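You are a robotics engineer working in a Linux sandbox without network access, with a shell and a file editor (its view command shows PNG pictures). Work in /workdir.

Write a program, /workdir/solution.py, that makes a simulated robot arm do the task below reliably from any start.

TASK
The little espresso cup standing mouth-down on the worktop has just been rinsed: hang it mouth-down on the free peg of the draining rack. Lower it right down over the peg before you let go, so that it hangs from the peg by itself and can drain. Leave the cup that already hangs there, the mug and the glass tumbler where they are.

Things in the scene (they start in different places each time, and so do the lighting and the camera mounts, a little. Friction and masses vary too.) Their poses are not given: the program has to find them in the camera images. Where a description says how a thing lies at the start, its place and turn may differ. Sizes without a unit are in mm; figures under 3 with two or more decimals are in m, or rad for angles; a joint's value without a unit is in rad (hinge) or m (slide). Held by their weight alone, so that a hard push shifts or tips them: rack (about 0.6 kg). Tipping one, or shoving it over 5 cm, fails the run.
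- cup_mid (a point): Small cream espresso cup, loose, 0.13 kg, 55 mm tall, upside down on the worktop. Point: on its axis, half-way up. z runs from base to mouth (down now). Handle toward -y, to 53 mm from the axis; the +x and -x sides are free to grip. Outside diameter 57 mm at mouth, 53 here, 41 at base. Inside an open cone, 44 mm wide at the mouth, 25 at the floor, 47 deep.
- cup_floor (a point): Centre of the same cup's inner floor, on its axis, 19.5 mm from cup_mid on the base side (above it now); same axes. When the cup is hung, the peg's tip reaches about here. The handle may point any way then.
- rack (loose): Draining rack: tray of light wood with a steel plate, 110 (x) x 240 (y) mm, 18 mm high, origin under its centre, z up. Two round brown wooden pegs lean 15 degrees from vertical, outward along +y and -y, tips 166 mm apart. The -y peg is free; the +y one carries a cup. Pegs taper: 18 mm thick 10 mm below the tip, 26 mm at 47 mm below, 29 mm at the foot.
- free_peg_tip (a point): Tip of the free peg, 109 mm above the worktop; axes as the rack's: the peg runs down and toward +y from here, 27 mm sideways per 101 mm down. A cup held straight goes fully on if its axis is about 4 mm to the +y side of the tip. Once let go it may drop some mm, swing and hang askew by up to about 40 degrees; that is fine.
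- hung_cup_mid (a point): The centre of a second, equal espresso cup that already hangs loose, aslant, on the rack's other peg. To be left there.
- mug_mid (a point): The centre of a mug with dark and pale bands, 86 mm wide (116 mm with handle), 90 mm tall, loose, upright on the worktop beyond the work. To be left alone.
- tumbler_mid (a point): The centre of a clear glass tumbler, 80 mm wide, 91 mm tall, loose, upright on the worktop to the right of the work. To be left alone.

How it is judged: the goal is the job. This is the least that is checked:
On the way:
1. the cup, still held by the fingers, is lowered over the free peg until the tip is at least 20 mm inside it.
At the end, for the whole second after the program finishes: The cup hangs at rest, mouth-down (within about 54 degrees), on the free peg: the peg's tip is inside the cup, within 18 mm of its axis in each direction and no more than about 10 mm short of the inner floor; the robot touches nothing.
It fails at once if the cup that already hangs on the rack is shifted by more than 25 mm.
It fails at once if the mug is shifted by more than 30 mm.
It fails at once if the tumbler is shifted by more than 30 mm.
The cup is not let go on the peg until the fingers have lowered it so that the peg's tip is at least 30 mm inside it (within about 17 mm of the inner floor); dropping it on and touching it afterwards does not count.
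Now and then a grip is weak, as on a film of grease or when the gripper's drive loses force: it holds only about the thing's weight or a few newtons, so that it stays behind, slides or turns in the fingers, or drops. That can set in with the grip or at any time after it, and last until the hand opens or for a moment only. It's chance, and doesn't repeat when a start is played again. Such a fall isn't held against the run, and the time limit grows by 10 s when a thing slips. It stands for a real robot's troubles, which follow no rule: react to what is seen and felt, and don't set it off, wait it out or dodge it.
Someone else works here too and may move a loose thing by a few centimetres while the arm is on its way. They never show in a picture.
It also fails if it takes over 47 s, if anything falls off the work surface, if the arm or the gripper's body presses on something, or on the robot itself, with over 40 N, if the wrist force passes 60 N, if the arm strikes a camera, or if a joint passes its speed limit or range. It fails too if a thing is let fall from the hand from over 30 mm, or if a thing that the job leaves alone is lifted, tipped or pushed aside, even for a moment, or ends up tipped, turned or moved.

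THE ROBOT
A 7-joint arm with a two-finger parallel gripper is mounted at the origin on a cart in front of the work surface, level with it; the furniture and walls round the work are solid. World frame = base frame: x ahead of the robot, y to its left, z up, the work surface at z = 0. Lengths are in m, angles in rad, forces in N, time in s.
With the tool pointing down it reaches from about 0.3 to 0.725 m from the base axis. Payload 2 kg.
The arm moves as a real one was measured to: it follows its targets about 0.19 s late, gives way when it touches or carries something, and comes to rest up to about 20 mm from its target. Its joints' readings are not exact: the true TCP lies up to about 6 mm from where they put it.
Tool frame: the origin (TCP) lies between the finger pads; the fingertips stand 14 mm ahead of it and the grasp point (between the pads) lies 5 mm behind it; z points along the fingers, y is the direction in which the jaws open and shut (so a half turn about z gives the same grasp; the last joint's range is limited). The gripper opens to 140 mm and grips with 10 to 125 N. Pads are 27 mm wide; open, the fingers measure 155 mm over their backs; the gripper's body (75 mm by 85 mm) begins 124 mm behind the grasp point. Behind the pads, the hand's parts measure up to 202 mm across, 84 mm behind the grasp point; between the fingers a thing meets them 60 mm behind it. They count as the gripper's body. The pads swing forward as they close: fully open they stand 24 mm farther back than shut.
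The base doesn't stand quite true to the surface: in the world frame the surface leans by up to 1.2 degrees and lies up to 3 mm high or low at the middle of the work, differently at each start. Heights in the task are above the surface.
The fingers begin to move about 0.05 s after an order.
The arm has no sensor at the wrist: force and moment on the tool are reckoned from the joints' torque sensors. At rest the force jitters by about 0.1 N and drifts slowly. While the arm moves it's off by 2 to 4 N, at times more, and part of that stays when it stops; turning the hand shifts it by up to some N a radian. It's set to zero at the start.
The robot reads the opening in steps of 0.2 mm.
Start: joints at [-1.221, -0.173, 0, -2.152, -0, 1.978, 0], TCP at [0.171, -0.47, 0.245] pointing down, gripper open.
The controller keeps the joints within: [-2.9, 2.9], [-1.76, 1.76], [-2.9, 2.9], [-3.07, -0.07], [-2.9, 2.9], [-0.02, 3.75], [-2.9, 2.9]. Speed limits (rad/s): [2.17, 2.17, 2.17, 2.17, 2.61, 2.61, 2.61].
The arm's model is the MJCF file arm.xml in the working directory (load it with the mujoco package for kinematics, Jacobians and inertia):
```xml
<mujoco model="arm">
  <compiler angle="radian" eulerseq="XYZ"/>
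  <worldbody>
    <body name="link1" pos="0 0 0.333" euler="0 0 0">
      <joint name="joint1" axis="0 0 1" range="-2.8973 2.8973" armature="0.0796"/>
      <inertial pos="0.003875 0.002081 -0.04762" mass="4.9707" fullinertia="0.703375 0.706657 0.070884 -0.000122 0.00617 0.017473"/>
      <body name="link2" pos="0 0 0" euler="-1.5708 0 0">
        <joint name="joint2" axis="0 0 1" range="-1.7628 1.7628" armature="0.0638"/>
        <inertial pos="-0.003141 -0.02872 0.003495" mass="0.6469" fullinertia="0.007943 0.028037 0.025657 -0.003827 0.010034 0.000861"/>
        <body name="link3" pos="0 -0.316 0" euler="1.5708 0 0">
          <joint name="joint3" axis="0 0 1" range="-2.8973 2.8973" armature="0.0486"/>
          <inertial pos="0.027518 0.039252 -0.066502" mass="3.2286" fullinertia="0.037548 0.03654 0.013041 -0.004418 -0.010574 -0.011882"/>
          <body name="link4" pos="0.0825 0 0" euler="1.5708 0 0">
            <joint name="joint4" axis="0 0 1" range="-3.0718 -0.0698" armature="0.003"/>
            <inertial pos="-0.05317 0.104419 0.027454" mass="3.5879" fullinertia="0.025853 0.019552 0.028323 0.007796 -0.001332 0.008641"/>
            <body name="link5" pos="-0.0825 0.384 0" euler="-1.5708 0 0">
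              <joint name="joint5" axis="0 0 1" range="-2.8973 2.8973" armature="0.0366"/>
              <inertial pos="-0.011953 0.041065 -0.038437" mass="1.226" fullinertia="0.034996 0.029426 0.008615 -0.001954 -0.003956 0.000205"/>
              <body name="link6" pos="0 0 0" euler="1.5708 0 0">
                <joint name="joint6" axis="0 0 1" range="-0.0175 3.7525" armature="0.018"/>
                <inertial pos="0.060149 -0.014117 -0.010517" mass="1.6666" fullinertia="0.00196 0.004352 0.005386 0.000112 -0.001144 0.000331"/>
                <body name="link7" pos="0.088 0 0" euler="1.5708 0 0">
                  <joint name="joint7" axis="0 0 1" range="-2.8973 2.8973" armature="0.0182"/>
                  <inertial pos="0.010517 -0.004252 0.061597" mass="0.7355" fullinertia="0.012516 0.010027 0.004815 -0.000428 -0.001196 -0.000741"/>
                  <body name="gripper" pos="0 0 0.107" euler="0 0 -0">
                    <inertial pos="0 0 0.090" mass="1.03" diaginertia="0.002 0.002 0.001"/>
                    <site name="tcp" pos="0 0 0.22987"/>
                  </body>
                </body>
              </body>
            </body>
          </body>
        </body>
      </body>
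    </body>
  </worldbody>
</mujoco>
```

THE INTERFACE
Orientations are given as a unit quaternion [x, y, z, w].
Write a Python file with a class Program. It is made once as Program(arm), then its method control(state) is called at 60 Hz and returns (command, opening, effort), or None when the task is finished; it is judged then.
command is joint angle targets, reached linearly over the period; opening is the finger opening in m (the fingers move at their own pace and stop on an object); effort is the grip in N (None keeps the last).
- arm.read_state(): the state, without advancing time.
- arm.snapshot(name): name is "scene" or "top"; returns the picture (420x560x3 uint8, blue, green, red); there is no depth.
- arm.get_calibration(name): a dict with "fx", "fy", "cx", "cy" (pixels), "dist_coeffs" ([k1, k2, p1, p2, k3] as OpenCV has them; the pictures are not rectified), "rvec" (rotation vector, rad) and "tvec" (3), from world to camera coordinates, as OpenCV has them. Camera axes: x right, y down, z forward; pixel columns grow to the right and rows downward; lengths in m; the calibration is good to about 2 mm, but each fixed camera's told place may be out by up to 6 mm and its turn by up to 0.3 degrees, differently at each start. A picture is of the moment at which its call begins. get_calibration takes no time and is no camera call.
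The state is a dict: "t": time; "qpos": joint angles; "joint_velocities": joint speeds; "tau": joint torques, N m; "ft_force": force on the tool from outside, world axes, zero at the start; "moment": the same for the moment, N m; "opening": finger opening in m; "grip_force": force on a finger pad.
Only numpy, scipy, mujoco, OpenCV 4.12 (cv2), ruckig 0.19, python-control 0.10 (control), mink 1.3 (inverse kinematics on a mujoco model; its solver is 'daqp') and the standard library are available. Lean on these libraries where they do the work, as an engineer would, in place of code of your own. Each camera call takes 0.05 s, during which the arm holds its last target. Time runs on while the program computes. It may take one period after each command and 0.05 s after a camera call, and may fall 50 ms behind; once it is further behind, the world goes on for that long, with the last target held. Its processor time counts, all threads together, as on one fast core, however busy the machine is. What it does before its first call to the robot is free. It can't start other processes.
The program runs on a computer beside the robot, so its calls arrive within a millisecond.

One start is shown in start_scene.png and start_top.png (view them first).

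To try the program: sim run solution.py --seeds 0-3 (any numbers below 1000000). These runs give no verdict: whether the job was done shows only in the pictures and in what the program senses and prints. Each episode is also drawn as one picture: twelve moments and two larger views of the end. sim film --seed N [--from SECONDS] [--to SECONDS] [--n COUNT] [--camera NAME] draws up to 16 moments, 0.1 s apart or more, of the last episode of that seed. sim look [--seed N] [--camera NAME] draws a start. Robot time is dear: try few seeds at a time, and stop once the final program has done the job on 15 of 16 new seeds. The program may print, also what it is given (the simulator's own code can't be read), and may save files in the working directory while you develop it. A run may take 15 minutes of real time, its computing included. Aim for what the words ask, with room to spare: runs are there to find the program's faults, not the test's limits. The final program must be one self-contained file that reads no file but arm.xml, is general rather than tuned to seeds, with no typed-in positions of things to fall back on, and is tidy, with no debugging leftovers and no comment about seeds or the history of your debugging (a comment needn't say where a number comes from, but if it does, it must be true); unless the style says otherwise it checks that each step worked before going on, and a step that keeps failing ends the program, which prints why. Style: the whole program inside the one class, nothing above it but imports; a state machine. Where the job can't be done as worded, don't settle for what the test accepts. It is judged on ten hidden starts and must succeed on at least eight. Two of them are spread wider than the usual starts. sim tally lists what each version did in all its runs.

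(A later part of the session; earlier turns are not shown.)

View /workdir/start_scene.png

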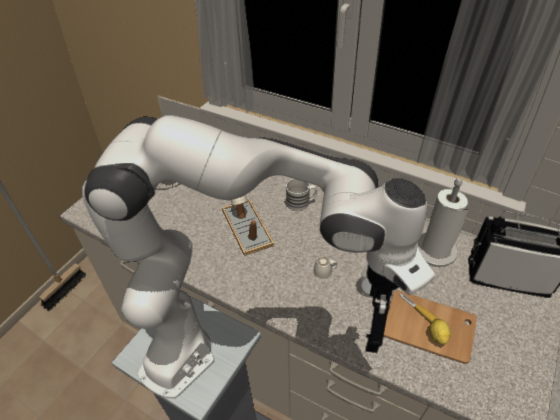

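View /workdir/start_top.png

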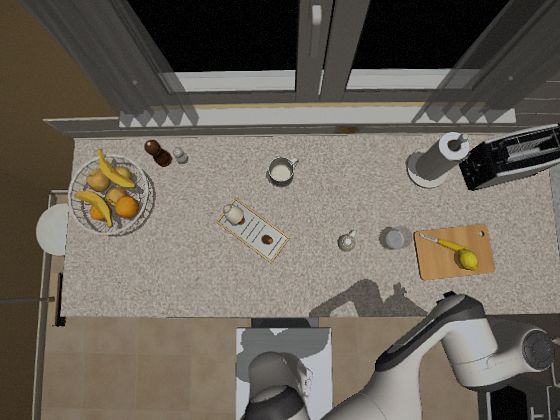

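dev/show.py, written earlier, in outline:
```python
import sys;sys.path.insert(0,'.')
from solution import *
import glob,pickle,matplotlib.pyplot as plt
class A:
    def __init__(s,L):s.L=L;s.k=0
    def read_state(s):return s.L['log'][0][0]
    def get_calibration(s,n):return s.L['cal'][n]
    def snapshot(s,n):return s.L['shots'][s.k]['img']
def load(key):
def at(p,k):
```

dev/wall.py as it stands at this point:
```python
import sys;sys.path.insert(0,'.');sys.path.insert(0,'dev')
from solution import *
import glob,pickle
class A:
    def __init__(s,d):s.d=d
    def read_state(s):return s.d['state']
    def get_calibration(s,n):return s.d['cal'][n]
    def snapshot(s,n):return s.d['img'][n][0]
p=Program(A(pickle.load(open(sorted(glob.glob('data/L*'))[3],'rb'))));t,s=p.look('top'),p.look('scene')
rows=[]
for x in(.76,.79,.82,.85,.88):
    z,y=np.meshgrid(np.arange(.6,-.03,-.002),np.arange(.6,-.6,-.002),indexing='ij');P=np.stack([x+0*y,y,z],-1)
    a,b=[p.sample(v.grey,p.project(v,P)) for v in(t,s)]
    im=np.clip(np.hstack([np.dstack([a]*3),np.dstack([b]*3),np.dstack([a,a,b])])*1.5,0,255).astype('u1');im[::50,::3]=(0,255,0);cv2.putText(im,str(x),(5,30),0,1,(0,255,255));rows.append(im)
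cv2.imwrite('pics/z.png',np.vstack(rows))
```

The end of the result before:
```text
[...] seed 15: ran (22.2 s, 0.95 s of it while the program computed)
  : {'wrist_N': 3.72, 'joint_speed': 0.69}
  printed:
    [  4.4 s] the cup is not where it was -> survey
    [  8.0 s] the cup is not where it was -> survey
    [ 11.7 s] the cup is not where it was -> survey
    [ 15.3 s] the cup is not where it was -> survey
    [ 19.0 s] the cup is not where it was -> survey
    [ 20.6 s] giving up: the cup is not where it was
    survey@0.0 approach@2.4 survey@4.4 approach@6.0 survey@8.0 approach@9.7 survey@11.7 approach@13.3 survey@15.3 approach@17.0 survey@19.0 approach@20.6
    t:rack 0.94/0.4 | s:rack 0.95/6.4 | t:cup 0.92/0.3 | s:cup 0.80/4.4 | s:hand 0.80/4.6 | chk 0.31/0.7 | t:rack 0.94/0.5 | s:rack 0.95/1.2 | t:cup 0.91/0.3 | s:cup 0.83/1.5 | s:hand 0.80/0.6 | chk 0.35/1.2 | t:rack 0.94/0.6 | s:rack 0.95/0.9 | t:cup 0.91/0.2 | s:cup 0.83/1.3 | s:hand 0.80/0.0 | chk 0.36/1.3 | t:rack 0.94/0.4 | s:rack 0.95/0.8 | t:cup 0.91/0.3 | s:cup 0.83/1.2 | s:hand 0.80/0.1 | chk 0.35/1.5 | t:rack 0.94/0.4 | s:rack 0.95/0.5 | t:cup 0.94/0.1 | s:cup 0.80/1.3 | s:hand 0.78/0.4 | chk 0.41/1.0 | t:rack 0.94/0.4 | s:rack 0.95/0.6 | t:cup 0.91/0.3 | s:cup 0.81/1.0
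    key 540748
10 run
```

```bash
cd /workdir; cat > dev/t5.py <<'E'
import sys;sys.path.insert(0,'dev')
from show import *
import os
T=[]
for f in sorted(glob.glob('runs/*.pkl')):
    p,L=load(os.path.basename(f)[:-4]);ks=[k for k,s in enumerate(L['shots']) if s['state']=='approach'][-1:]+[k for k,s in enumerate(L['shots']) if s['state']=='aim'][-1:]
    for k in ks:
        s,v=at(p,k)
        if s['state']=='approach':p.sight_fingers(v)
        cup=p.held_cup_pose() if p.held_opening else (p.estimate('cup'),p.cup_turn)
        g=p.pixel_grid(v,cup[0]+cup[1].apply([0,0,.03]),20);im=p.sample(s['img'].astype('f4'),g,cv2.INTER_CUBIC)
        gr=cv2.GaussianBlur((im[...,1]-(im[...,0]+im[...,2])/2)/(im.mean(2)+20),(0,0),1.5);w=cv2.GaussianBlur((im[...,2]-im[...,0])/(im.mean(2)+20),(0,0),1)
        t=np.hstack([im*1.4,np.dstack([128+2500*(gr-np.median(gr))]*3),np.dstack([128+900*(w-np.median(w))]*3)])
        t=cv2.resize(np.clip(t,0,255).astype('u1'),None,fx=1.9,fy=1.9);cv2.putText(t,f[5:11],(3,14),0,.5,(0,255,255));T.append(t)
T+=[T[0]*0]*3
cv2.imwrite('pics/z.png',np.vstack([np.hstack(T[4*r:4*r+4]) for r in range(len(T)//4)]))
E
python dev/t5.py
```

View /workdir/pics/z.png

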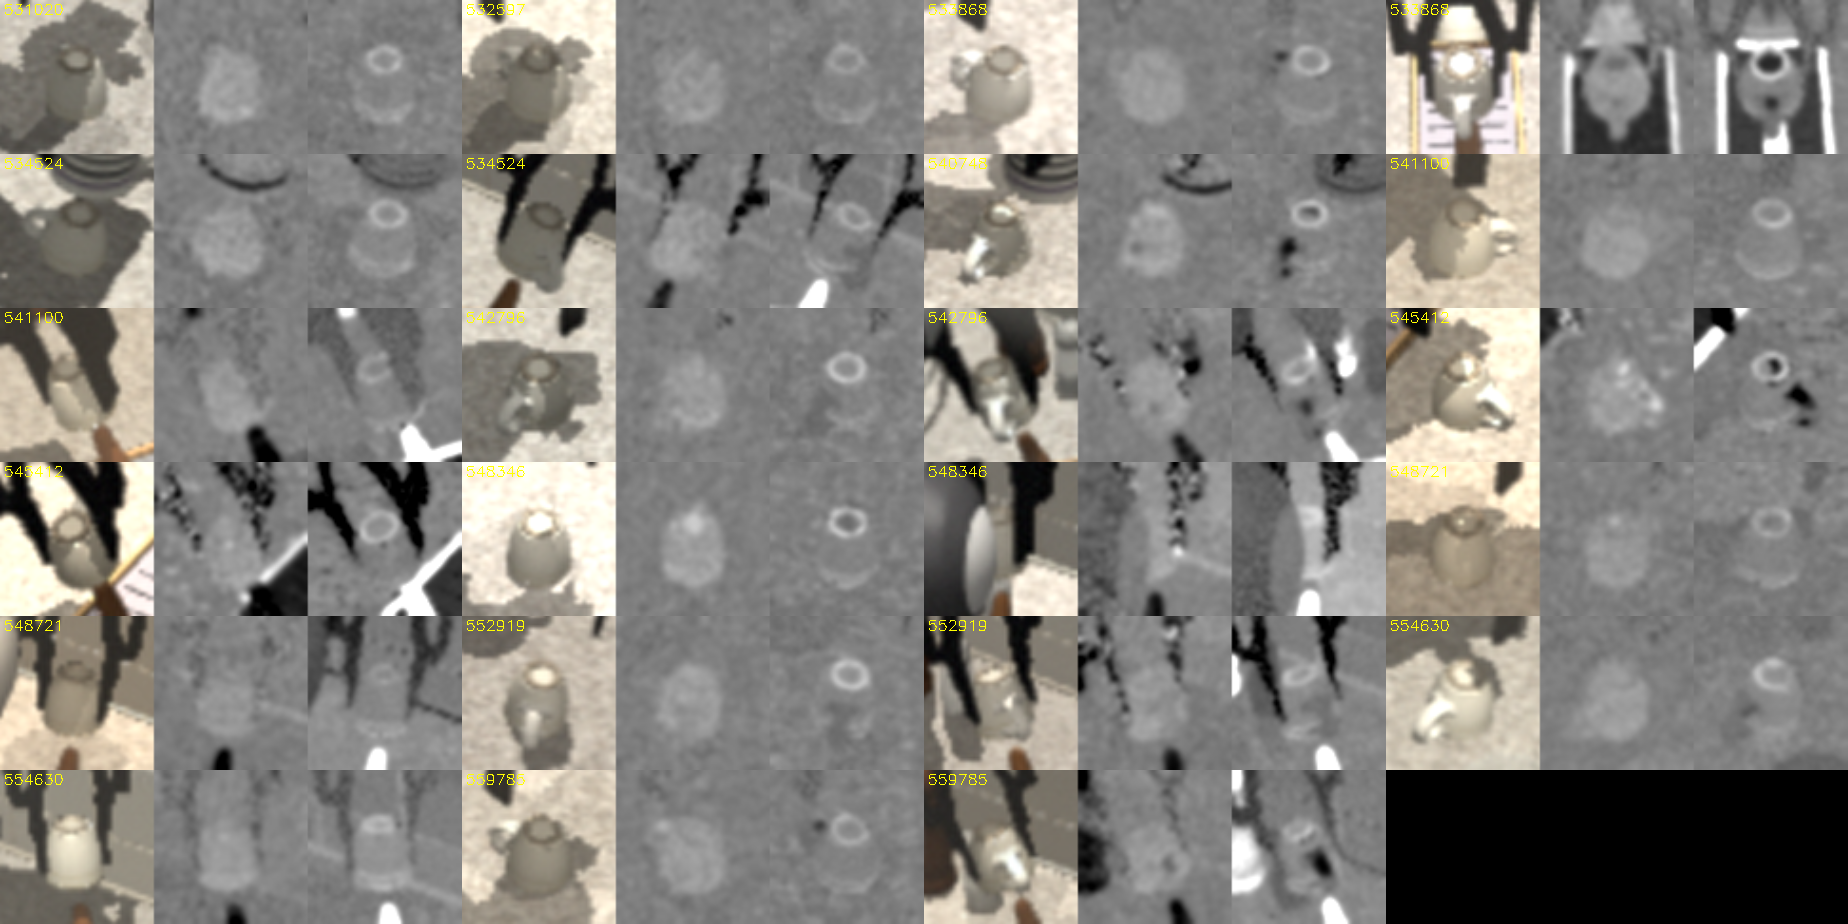

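```bash
cd /workdir; cat > dev/t6.py <<'E'
import sys;sys.path.insert(0,'dev')
from show import *
import os,itertools
def maps(p,view,place,turn,reach,front):
    p.stage(cup=(place,turn),**front);lever=turn.apply([0,0,.03]);c=place+lever
    parts,n=p.cast(view,c,17);foot=parts=='foot';body=foot|(parts=='china');cover=p.blur(body)
    sp=lambda l:p.blur(l*body)/np.maximum(cover,1e-3);w=np.clip((cover-.6)/.4,0,1)
    shade=sp(np.where(foot,.75,1)*(1+np.maximum(n[...,2],0)));side=[sp(n[...,0]),sp(n[...,1])]
    cup=body|(parts=='handle');wo=np.clip(4*p.blur(cup,1.5),0,1)*(p.blur(~cup&(parts!='none'))<.1)
    wr=w*np.clip(5*p.blur(foot,1.5),0,1)
    C=lambda l,t,w,u=():p.correlate(view,l,c,reach,t,w,u)
    return [C(view.grey,shade,w,side),C(view.warmth,sp(foot),w),C(view.green,p.blur(cup),wo),C(view.grey,-sp(foot),wr,side+[sp(n[...,2])*0+sp(n[...,0]**2)]),C(view.warmth,sp(foot),wr)]
D=[]
for f in sorted(glob.glob('runs/*.pkl')):
    p,L=load(os.path.basename(f)[:-4]);ks=[k for k,s in enumerate(L['shots']) if s['state']=='approach'][-1:]+[k for k,s in enumerate(L['shots']) if s['state']=='aim'][-1:]+[0,1]
    for k in ks:
        s,v=at(p,k);im=s['img'].astype('f4');v.green=cv2.GaussianBlur(np.clip((im[...,1]-(im[...,0]+im[...,2])/2)/(im.mean(2)+20),-.06,.06),(0,0),.7)
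        if s['state']=='survey':
            if 'survey' in [x['state'] for x in L['shots'][2:]]:continue
            nx=L['shots'][2];p.mean=nx['mean'];p.__dict__.update(nx['keep']);v.eye=v.told_eye+p.estimate(v.name)
        if s['state']=='approach':p.sight_fingers(v)
        cup=p.held_cup_pose() if p.held_opening else (p.estimate('cup'),p.cup_turn)
        M=np.array(maps(p,v,*cup,12,p.hand_poses()));r=np.hypot(*np.mgrid[-24:25,-24:25])/2
        o=[]
        for m in M:
            j,i=np.unravel_index(np.where(r<2.2,m,-9).argmax(),m.shape);o.append(f'{m[j,i]:5.2f}/{m[r>3].max():.2f}({(i-24)/2:+.1f},{(j-24)/2:+.1f})')
        print(f[5:11],s['state'][:3],s['cam'][0],*o)
        if not(s['state']=='aim' and '548346' in f):D.append(M)
D=np.array(D);res=[]
for w in itertools.product((0,.5,1),repeat=5):
    if sum(w)==0:continue
    S=np.tensordot(np.array(w)/sum(w),D,(0,1));a=S[:,r<2.2].max(1);b=S[:,r>3].max(1);res.append(((a-b).min().round(2),(a-b).mean().round(2),a.min().round(2),b.max().round(2),w))
for x in sorted(res)[::-1][:10]:print(*x)
E
python dev/t6.py
cat > dev/t7.py <<'E'
import sys;sys.path.insert(0,'dev')
from show import *
import os
def vis(p,q,eye,c):
    p.tool_pose(q);d=p.data;X=lambda n:d.body(n).xpos;el=X('link4');ax=d.body('link4').xmat.reshape(3,3)[:,2]
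    pts=np.vstack([np.linspace(X('link2'),X('link3'),5),np.linspace(el-.055*ax,el+.055*ax,3),np.linspace(el,X('link5'),6)]);u=(c-eye)/np.linalg.norm(c-eye)
    return np.linalg.norm(np.cross(pts-eye,u),axis=1).min()-.065
eyes=[]
for f in sorted(glob.glob('runs/*.pkl')):
    p,L=load(os.path.basename(f)[:-4])
    for k,s in enumerate(L['shots']):
        if s['state']=='aim':
            s,v=at(p,k);c=p.held_cup_pose()[0];q=p.sensed['qpos'];o=[];pose=p.tool_pose(q)
            for sw in(0,-.4,-.8,-1.2):
                p.elbow_task.set_target(np.eye(7)[2]*sw);qq,ok=p.solve(*pose,q,40);o.append((round(vis(p,qq,v.eye,c),3).item(),bool(ok)))
            print(f[5:11],v.eye.round(2),c.round(2),np.degrees(p.hang.lean).round(),o,qq.round(1))
E
python dev/t7.py
```

```text
531020 app s  0.07/0.46(+0.0,+0.5)  0.78/0.40(+0.0,+0.0)  0.87/0.71(-0.5,+1.0)  0.66/0.58(+0.0,+0.0)  0.88/0.54(+0.0,+0.0)
532597 app s -0.14/0.57(+0.0,+0.5)  0.73/0.37(+0.0,+0.0)  0.79/0.66(+0.0,+1.0)  0.55/0.49(+0.0,+0.0)  0.87/0.48(+0.0,+0.5)
533868 app s  0.55/0.49(+0.0,+0.5)  0.84/0.49(+0.0,+0.0)  0.86/0.64(+0.0,+0.5)  0.73/0.48(+0.0,+0.0)  0.84/0.37(+0.0,+0.0)
533868 aim s  0.76/0.55(+0.0,+0.0)  0.53/0.52(+0.0,+0.0)  0.74/0.55(+0.0,+0.5)  0.35/0.41(+0.0,+0.0)  0.60/0.42(+0.0,+0.0)
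533868 sur t  0.70/0.32(+0.0,+0.0)  0.57/0.46(+0.0,+0.0)  0.33/0.33(+0.5,+1.0)  0.36/0.34(+0.0,+0.0)  0.65/0.42(+0.0,+0.0)
533868 sur s  0.84/0.56(+0.0,+0.0)  0.39/0.48(+0.0,+0.0)  0.72/0.61(+0.0,+1.0)  0.42/0.53(+0.0,+0.0)  0.62/0.41(+0.0,+0.0)
534524 app s  0.33/0.68(+0.5,+1.0)  0.80/0.57(+0.0,+0.0)  0.78/0.67(+0.5,+1.5)  0.77/0.54(+0.0,+0.5)  0.86/0.54(+0.0,+0.0)
534524 aim s  0.54/0.54(+0.0,+1.0)  0.72/0.34(+0.0,+1.0)  0.73/0.63(-1.5,+0.5)  0.90/0.60(-0.5,+1.0)  0.84/0.46(-0.5,+1.0)
540748 app s  0.22/0.43(+0.0,-0.5)  0.70/0.36(+0.5,+0.0)  0.77/0.50(+0.0,+0.5)  0.28/0.71(+0.0,-0.5)  0.70/0.49(+0.0,+0.0)
541100 app s  0.32/0.28(+0.0,+0.5)  0.74/0.37(+0.5,+0.0)  0.80/0.64(-0.5,+1.0)  0.67/0.44(-0.5,-0.5)  0.80/0.41(+0.5,+0.0)
541100 aim s  0.58/0.64(-1.0,+0.0)  0.66/0.50(-0.5,+0.0)  0.67/0.56(-0.5,+0.5)  0.55/0.53(+0.0,+0.0)  0.85/0.58(-0.5,+0.5)
541100 sur t  0.75/0.33(+0.0,+0.0)  0.74/0.42(+0.0,+0.0)  0.81/0.53(+0.0,+0.0)  0.44/0.34(+0.0,+0.0)  0.76/0.38(+0.0,+0.0)
541100 sur s  0.87/0.38(+0.0,+0.0)  0.86/0.38(+0.0,-0.5)  0.82/0.61(-0.5,+0.5)  0.68/0.48(+0.0,+0.0)  0.87/0.40(+0.0,+0.0)
542796 app s  0.61/0.39(+0.0,+0.0)  0.88/0.40(+0.0,+0.0)  0.80/0.62(+0.5,+0.0)  0.52/0.44(+0.0,+0.0)  0.89/0.38(+0.0,+0.0)
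542796 aim s  0.63/0.70(-0.5,+0.5)  0.77/0.45(+0.0,+0.5)  0.77/0.57(+0.0,+0.5)  0.30/0.63(-0.5,+1.0)  0.75/0.56(-0.5,+1.0)
542796 sur t  0.79/0.39(+0.0,+0.0)  0.60/0.30(+0.0,+0.0)  0.50/0.32(+0.0,-0.5)  0.32/0.38(+0.0,+0.0)  0.65/0.31(+0.0,+0.0)
542796 sur s  0.75/0.48(+0.0,+0.0)  0.71/0.41(+0.0,+0.0)  0.73/0.56(+0.5,+0.0)  0.43/0.50(+0.0,+0.0)  0.79/0.39(+0.0,+0.0)
545412 app s  0.54/0.42(+0.5,+0.0)  0.56/0.39(+0.5,-0.5)  0.73/0.55(+0.5,+0.5)  0.37/0.55(+0.5,-0.5)  0.68/0.44(+0.5,-0.5)
545412 aim s  0.68/0.61(+0.5,+1.0)  0.80/0.19(+0.0,+0.5)  0.48/0.58(+1.5,+1.5)  0.44/0.46(+0.5,+1.0)  0.77/0.40(+0.5,+0.5)
545412 sur t  0.74/0.38(+0.0,+0.0)  0.41/0.36(+0.0,-0.5)  0.01/0.36(-1.5,+1.5)  0.28/0.28(+0.0,+0.0)  0.54/0.37(+0.0,+0.0)
545412 sur s  0.83/0.47(+0.0,+0.0)  0.24/0.40(+0.0,+0.0)  0.54/0.45(+0.0,+0.5)  0.56/0.48(+0.0,+0.0)  0.64/0.41(+0.0,+0.0)
548346 app s  0.72/0.59(+0.0,+0.0)  0.79/0.41(+0.0,+0.0)  0.84/0.62(+0.0,+0.5)  0.37/0.42(+0.0,+0.0)  0.79/0.46(+0.0,+0.0)
548346 aim s  0.49/0.69(-1.5,-1.5)  0.41/0.32(+1.0,-1.0)  0.43/0.49(+2.0,+0.5)  0.36/0.65(+0.0,-1.0)  0.39/0.45(+1.0,-0.5)
548721 app s  0.68/0.50(+0.0,+0.5)  0.76/0.54(+0.0,+0.0)  0.82/0.69(+0.0,+1.5)  0.59/0.45(+0.0,+0.0)  0.82/0.40(+0.0,+0.0)
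548721 aim s  0.54/0.62(-0.5,+0.0)  0.28/0.10(-0.5,+0.5)  0.78/0.62(-0.5,+1.0)  0.72/0.58(-0.5,+0.5)  0.70/0.36(-0.5,+1.0)
552919 app s  0.68/0.65(+0.0,+0.0)  0.89/0.54(+0.0,-0.5)  0.83/0.52(+0.0,+0.0)  0.40/0.53(+0.0,+0.0)  0.88/0.42(+0.0,-0.5)
552919 aim s  0.65/0.77(-1.0,+1.0)  0.74/0.37(-0.5,+0.5)  0.72/0.58(-1.0,+1.0)  0.24/0.39(-1.0,+1.0)  0.88/0.55(-1.0,+1.0)
552919 sur t  0.61/0.44(+0.0,+0.0)  0.77/0.54(+0.0,+0.0)  0.75/0.48(-0.5,+0.0)  0.47/0.42(+0.0,+0.0)  0.76/0.43(+0.0,+0.0)
552919 sur s  0.68/0.65(+0.0,+0.0)  0.89/0.55(+0.0,-0.5)  0.83/0.53(+0.0,+0.0)  0.41/0.53(+0.0,+0.0)  0.89/0.41(+0.0,-0.5)
554630 app s  0.64/0.41(-0.5,+0.5)  0.78/0.44(+0.0,+0.0)  0.87/0.59(+0.0,+0.5)  0.49/0.53(-0.5,+0.0)  0.75/0.45(+0.0,+0.0)
554630 aim s  0.91/0.78(-1.0,+0.0)  0.68/0.39(-1.5,-0.5)  0.85/0.69(-1.0,+1.0)  0.61/0.49(-1.0,-0.5)  0.77/0.55(-1.5,+0.0)
554630 sur t  0.69/0.47(+0.0,+0.0)  0.73/0.47(+0.0,+0.0)  0.81/0.55(+0.0,+0.0)  0.37/0.35(+0.0,+0.0)  0.71/0.37(+0.0,+0.0)
554630 sur s  0.81/0.42(+0.0,+0.0)  0.87/0.46(+0.0,+0.0)  0.86/0.61(+0.5,+0.0)  0.60/0.50(+0.0,+0.0)  0.88/0.41(+0.0,+0.0)
559785 app s  0.78/0.44(+0.5,+0.5)  0.80/0.48(+0.0,+0.0)  0.86/0.63(+0.5,+1.0)  0.64/0.38(+0.5,+0.0)  0.79/0.42(+0.5,+0.0)
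559785 aim s  0.68/0.65(-0.5,+0.5)  0.62/0.50(-0.5,+0.5)  0.60/0.47(-0.5,+1.0)  0.64/0.47(-1.0,+0.0)  0.67/0.61(-1.0,+0.5)
559785 sur t  0.64/0.39(+0.0,+0.5)  0.50/0.39(+0.0,+0.0)  0.16/0.36(+1.5,-1.5)  0.21/0.30(-0.5,+0.5)  0.61/0.37(+0.0,+0.0)
559785 sur s  0.85/0.56(+0.5,+0.0)  0.21/0.37(+0.5,+0.0)  0.65/0.58(+0.0,+0.5)  0.42/0.50(+0.5,+0.0)  0.54/0.47(+0.5,+0.0)
0.19 0.35 0.5 0.47 (0.5, 0.5, 0, 0.5, 1)
0.18 0.36 0.45 0.47 (1, 1, 0.5, 0.5, 1)
0.18 0.35 0.43 0.46 (1, 1, 0.5, 0.5, 0.5)
0.18 0.35 0.43 0.45 (1, 1, 0.5, 1, 1)
0.18 0.34 0.49 0.48 (1, 1, 0, 0.5, 1)
0.18 0.34 0.42 0.49 (1, 0.5, 0.5, 1, 1)
0.17 0.38 0.43 0.51 (0.5, 1, 0.5, 0, 1)
0.17 0.37 0.4 0.51 (1, 1, 1, 0, 1)
0.17 0.37 0.4 0.51 (0.5, 0.5, 0.5, 0, 0.5)
0.17 0.37 0.39 0.49 (1, 1, 1, 0.5, 1)
533868 [-0.32 -0.53  1.17] [0.56 0.05 0.14] 15.0 [(0.076, True), (0.072, True), (0.067, True), (0.045, True)] [ 1.2 -0.3 -1.2 -2.4 -0.3  2.5 -0.4]
534524 [-0.37 -0.55  1.12] [ 0.63 -0.03  0.14] 15.0 [(0.093, True), (0.127, True), (0.14, True), (0.152, True)] [ 0.7  0.8 -1.2 -1.5  0.9  1.5 -1. ]
541100 [-0.36 -0.54  1.14] [0.52 0.18 0.14] 15.0 [(0.078, True), (0.067, True), (0.051, True), (0.012, True)] [ 1.7 -0.2 -1.2 -2.3 -0.6  2.3  0.6]
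542796 [-0.35 -0.52  1.14] [0.56 0.28 0.14] 15.0 [(0.046, True), (0.066, True), (0.093, True), (0.15, True)] [ 1.7  0.5 -1.2 -1.9  0.2  2.2 -0.2]
545412 [-0.35 -0.54  1.12] [0.45 0.16 0.14] 15.0 [(0.08, True), (0.029, True), (-0.036, True), (-0.012, False)] [ 1.8 -1.1 -1.2 -2.5 -1.3  1.8  0.8]
548346 [-0.34 -0.51  1.15] [0.67 0.28 0.14] 6.0 [(-0.004, True), (0.03, True), (0.066, True), (0.1, True)] [ 0.9  1.1 -1.2 -1.   1.   1.4  0.1]
548721 [-0.37 -0.53  1.16] [0.65 0.16 0.14] 9.0 [(0.035, True), (0.074, True), (0.116, True), (0.144, True)] [ 0.9  0.9 -1.2 -1.2  0.9  1.5 -0.5]
552919 [-0.37 -0.52  1.15] [0.61 0.2  0.14] 15.0 [(0.063, True), (0.099, True), (0.143, True), (0.198, True)] [ 1.3  0.8 -1.2 -1.5  0.5  1.8 -0.9]
554630 [-0.36 -0.53  1.13] [0.68 0.17 0.14] 9.0 [(0.043, True), (0.079, True), (0.118, True), (0.148, True)] [ 0.9  1.  -1.2 -1.   0.8  1.5  2.3]
559785 [-0.33 -0.53  1.17] [0.66 0.25 0.14] 15.0 [(0.048, True), (0.089, True), (0.135, True), (0.179, True)] [ 1.2  1.  -1.2 -1.2  0.6  1.7 -0.8]
```

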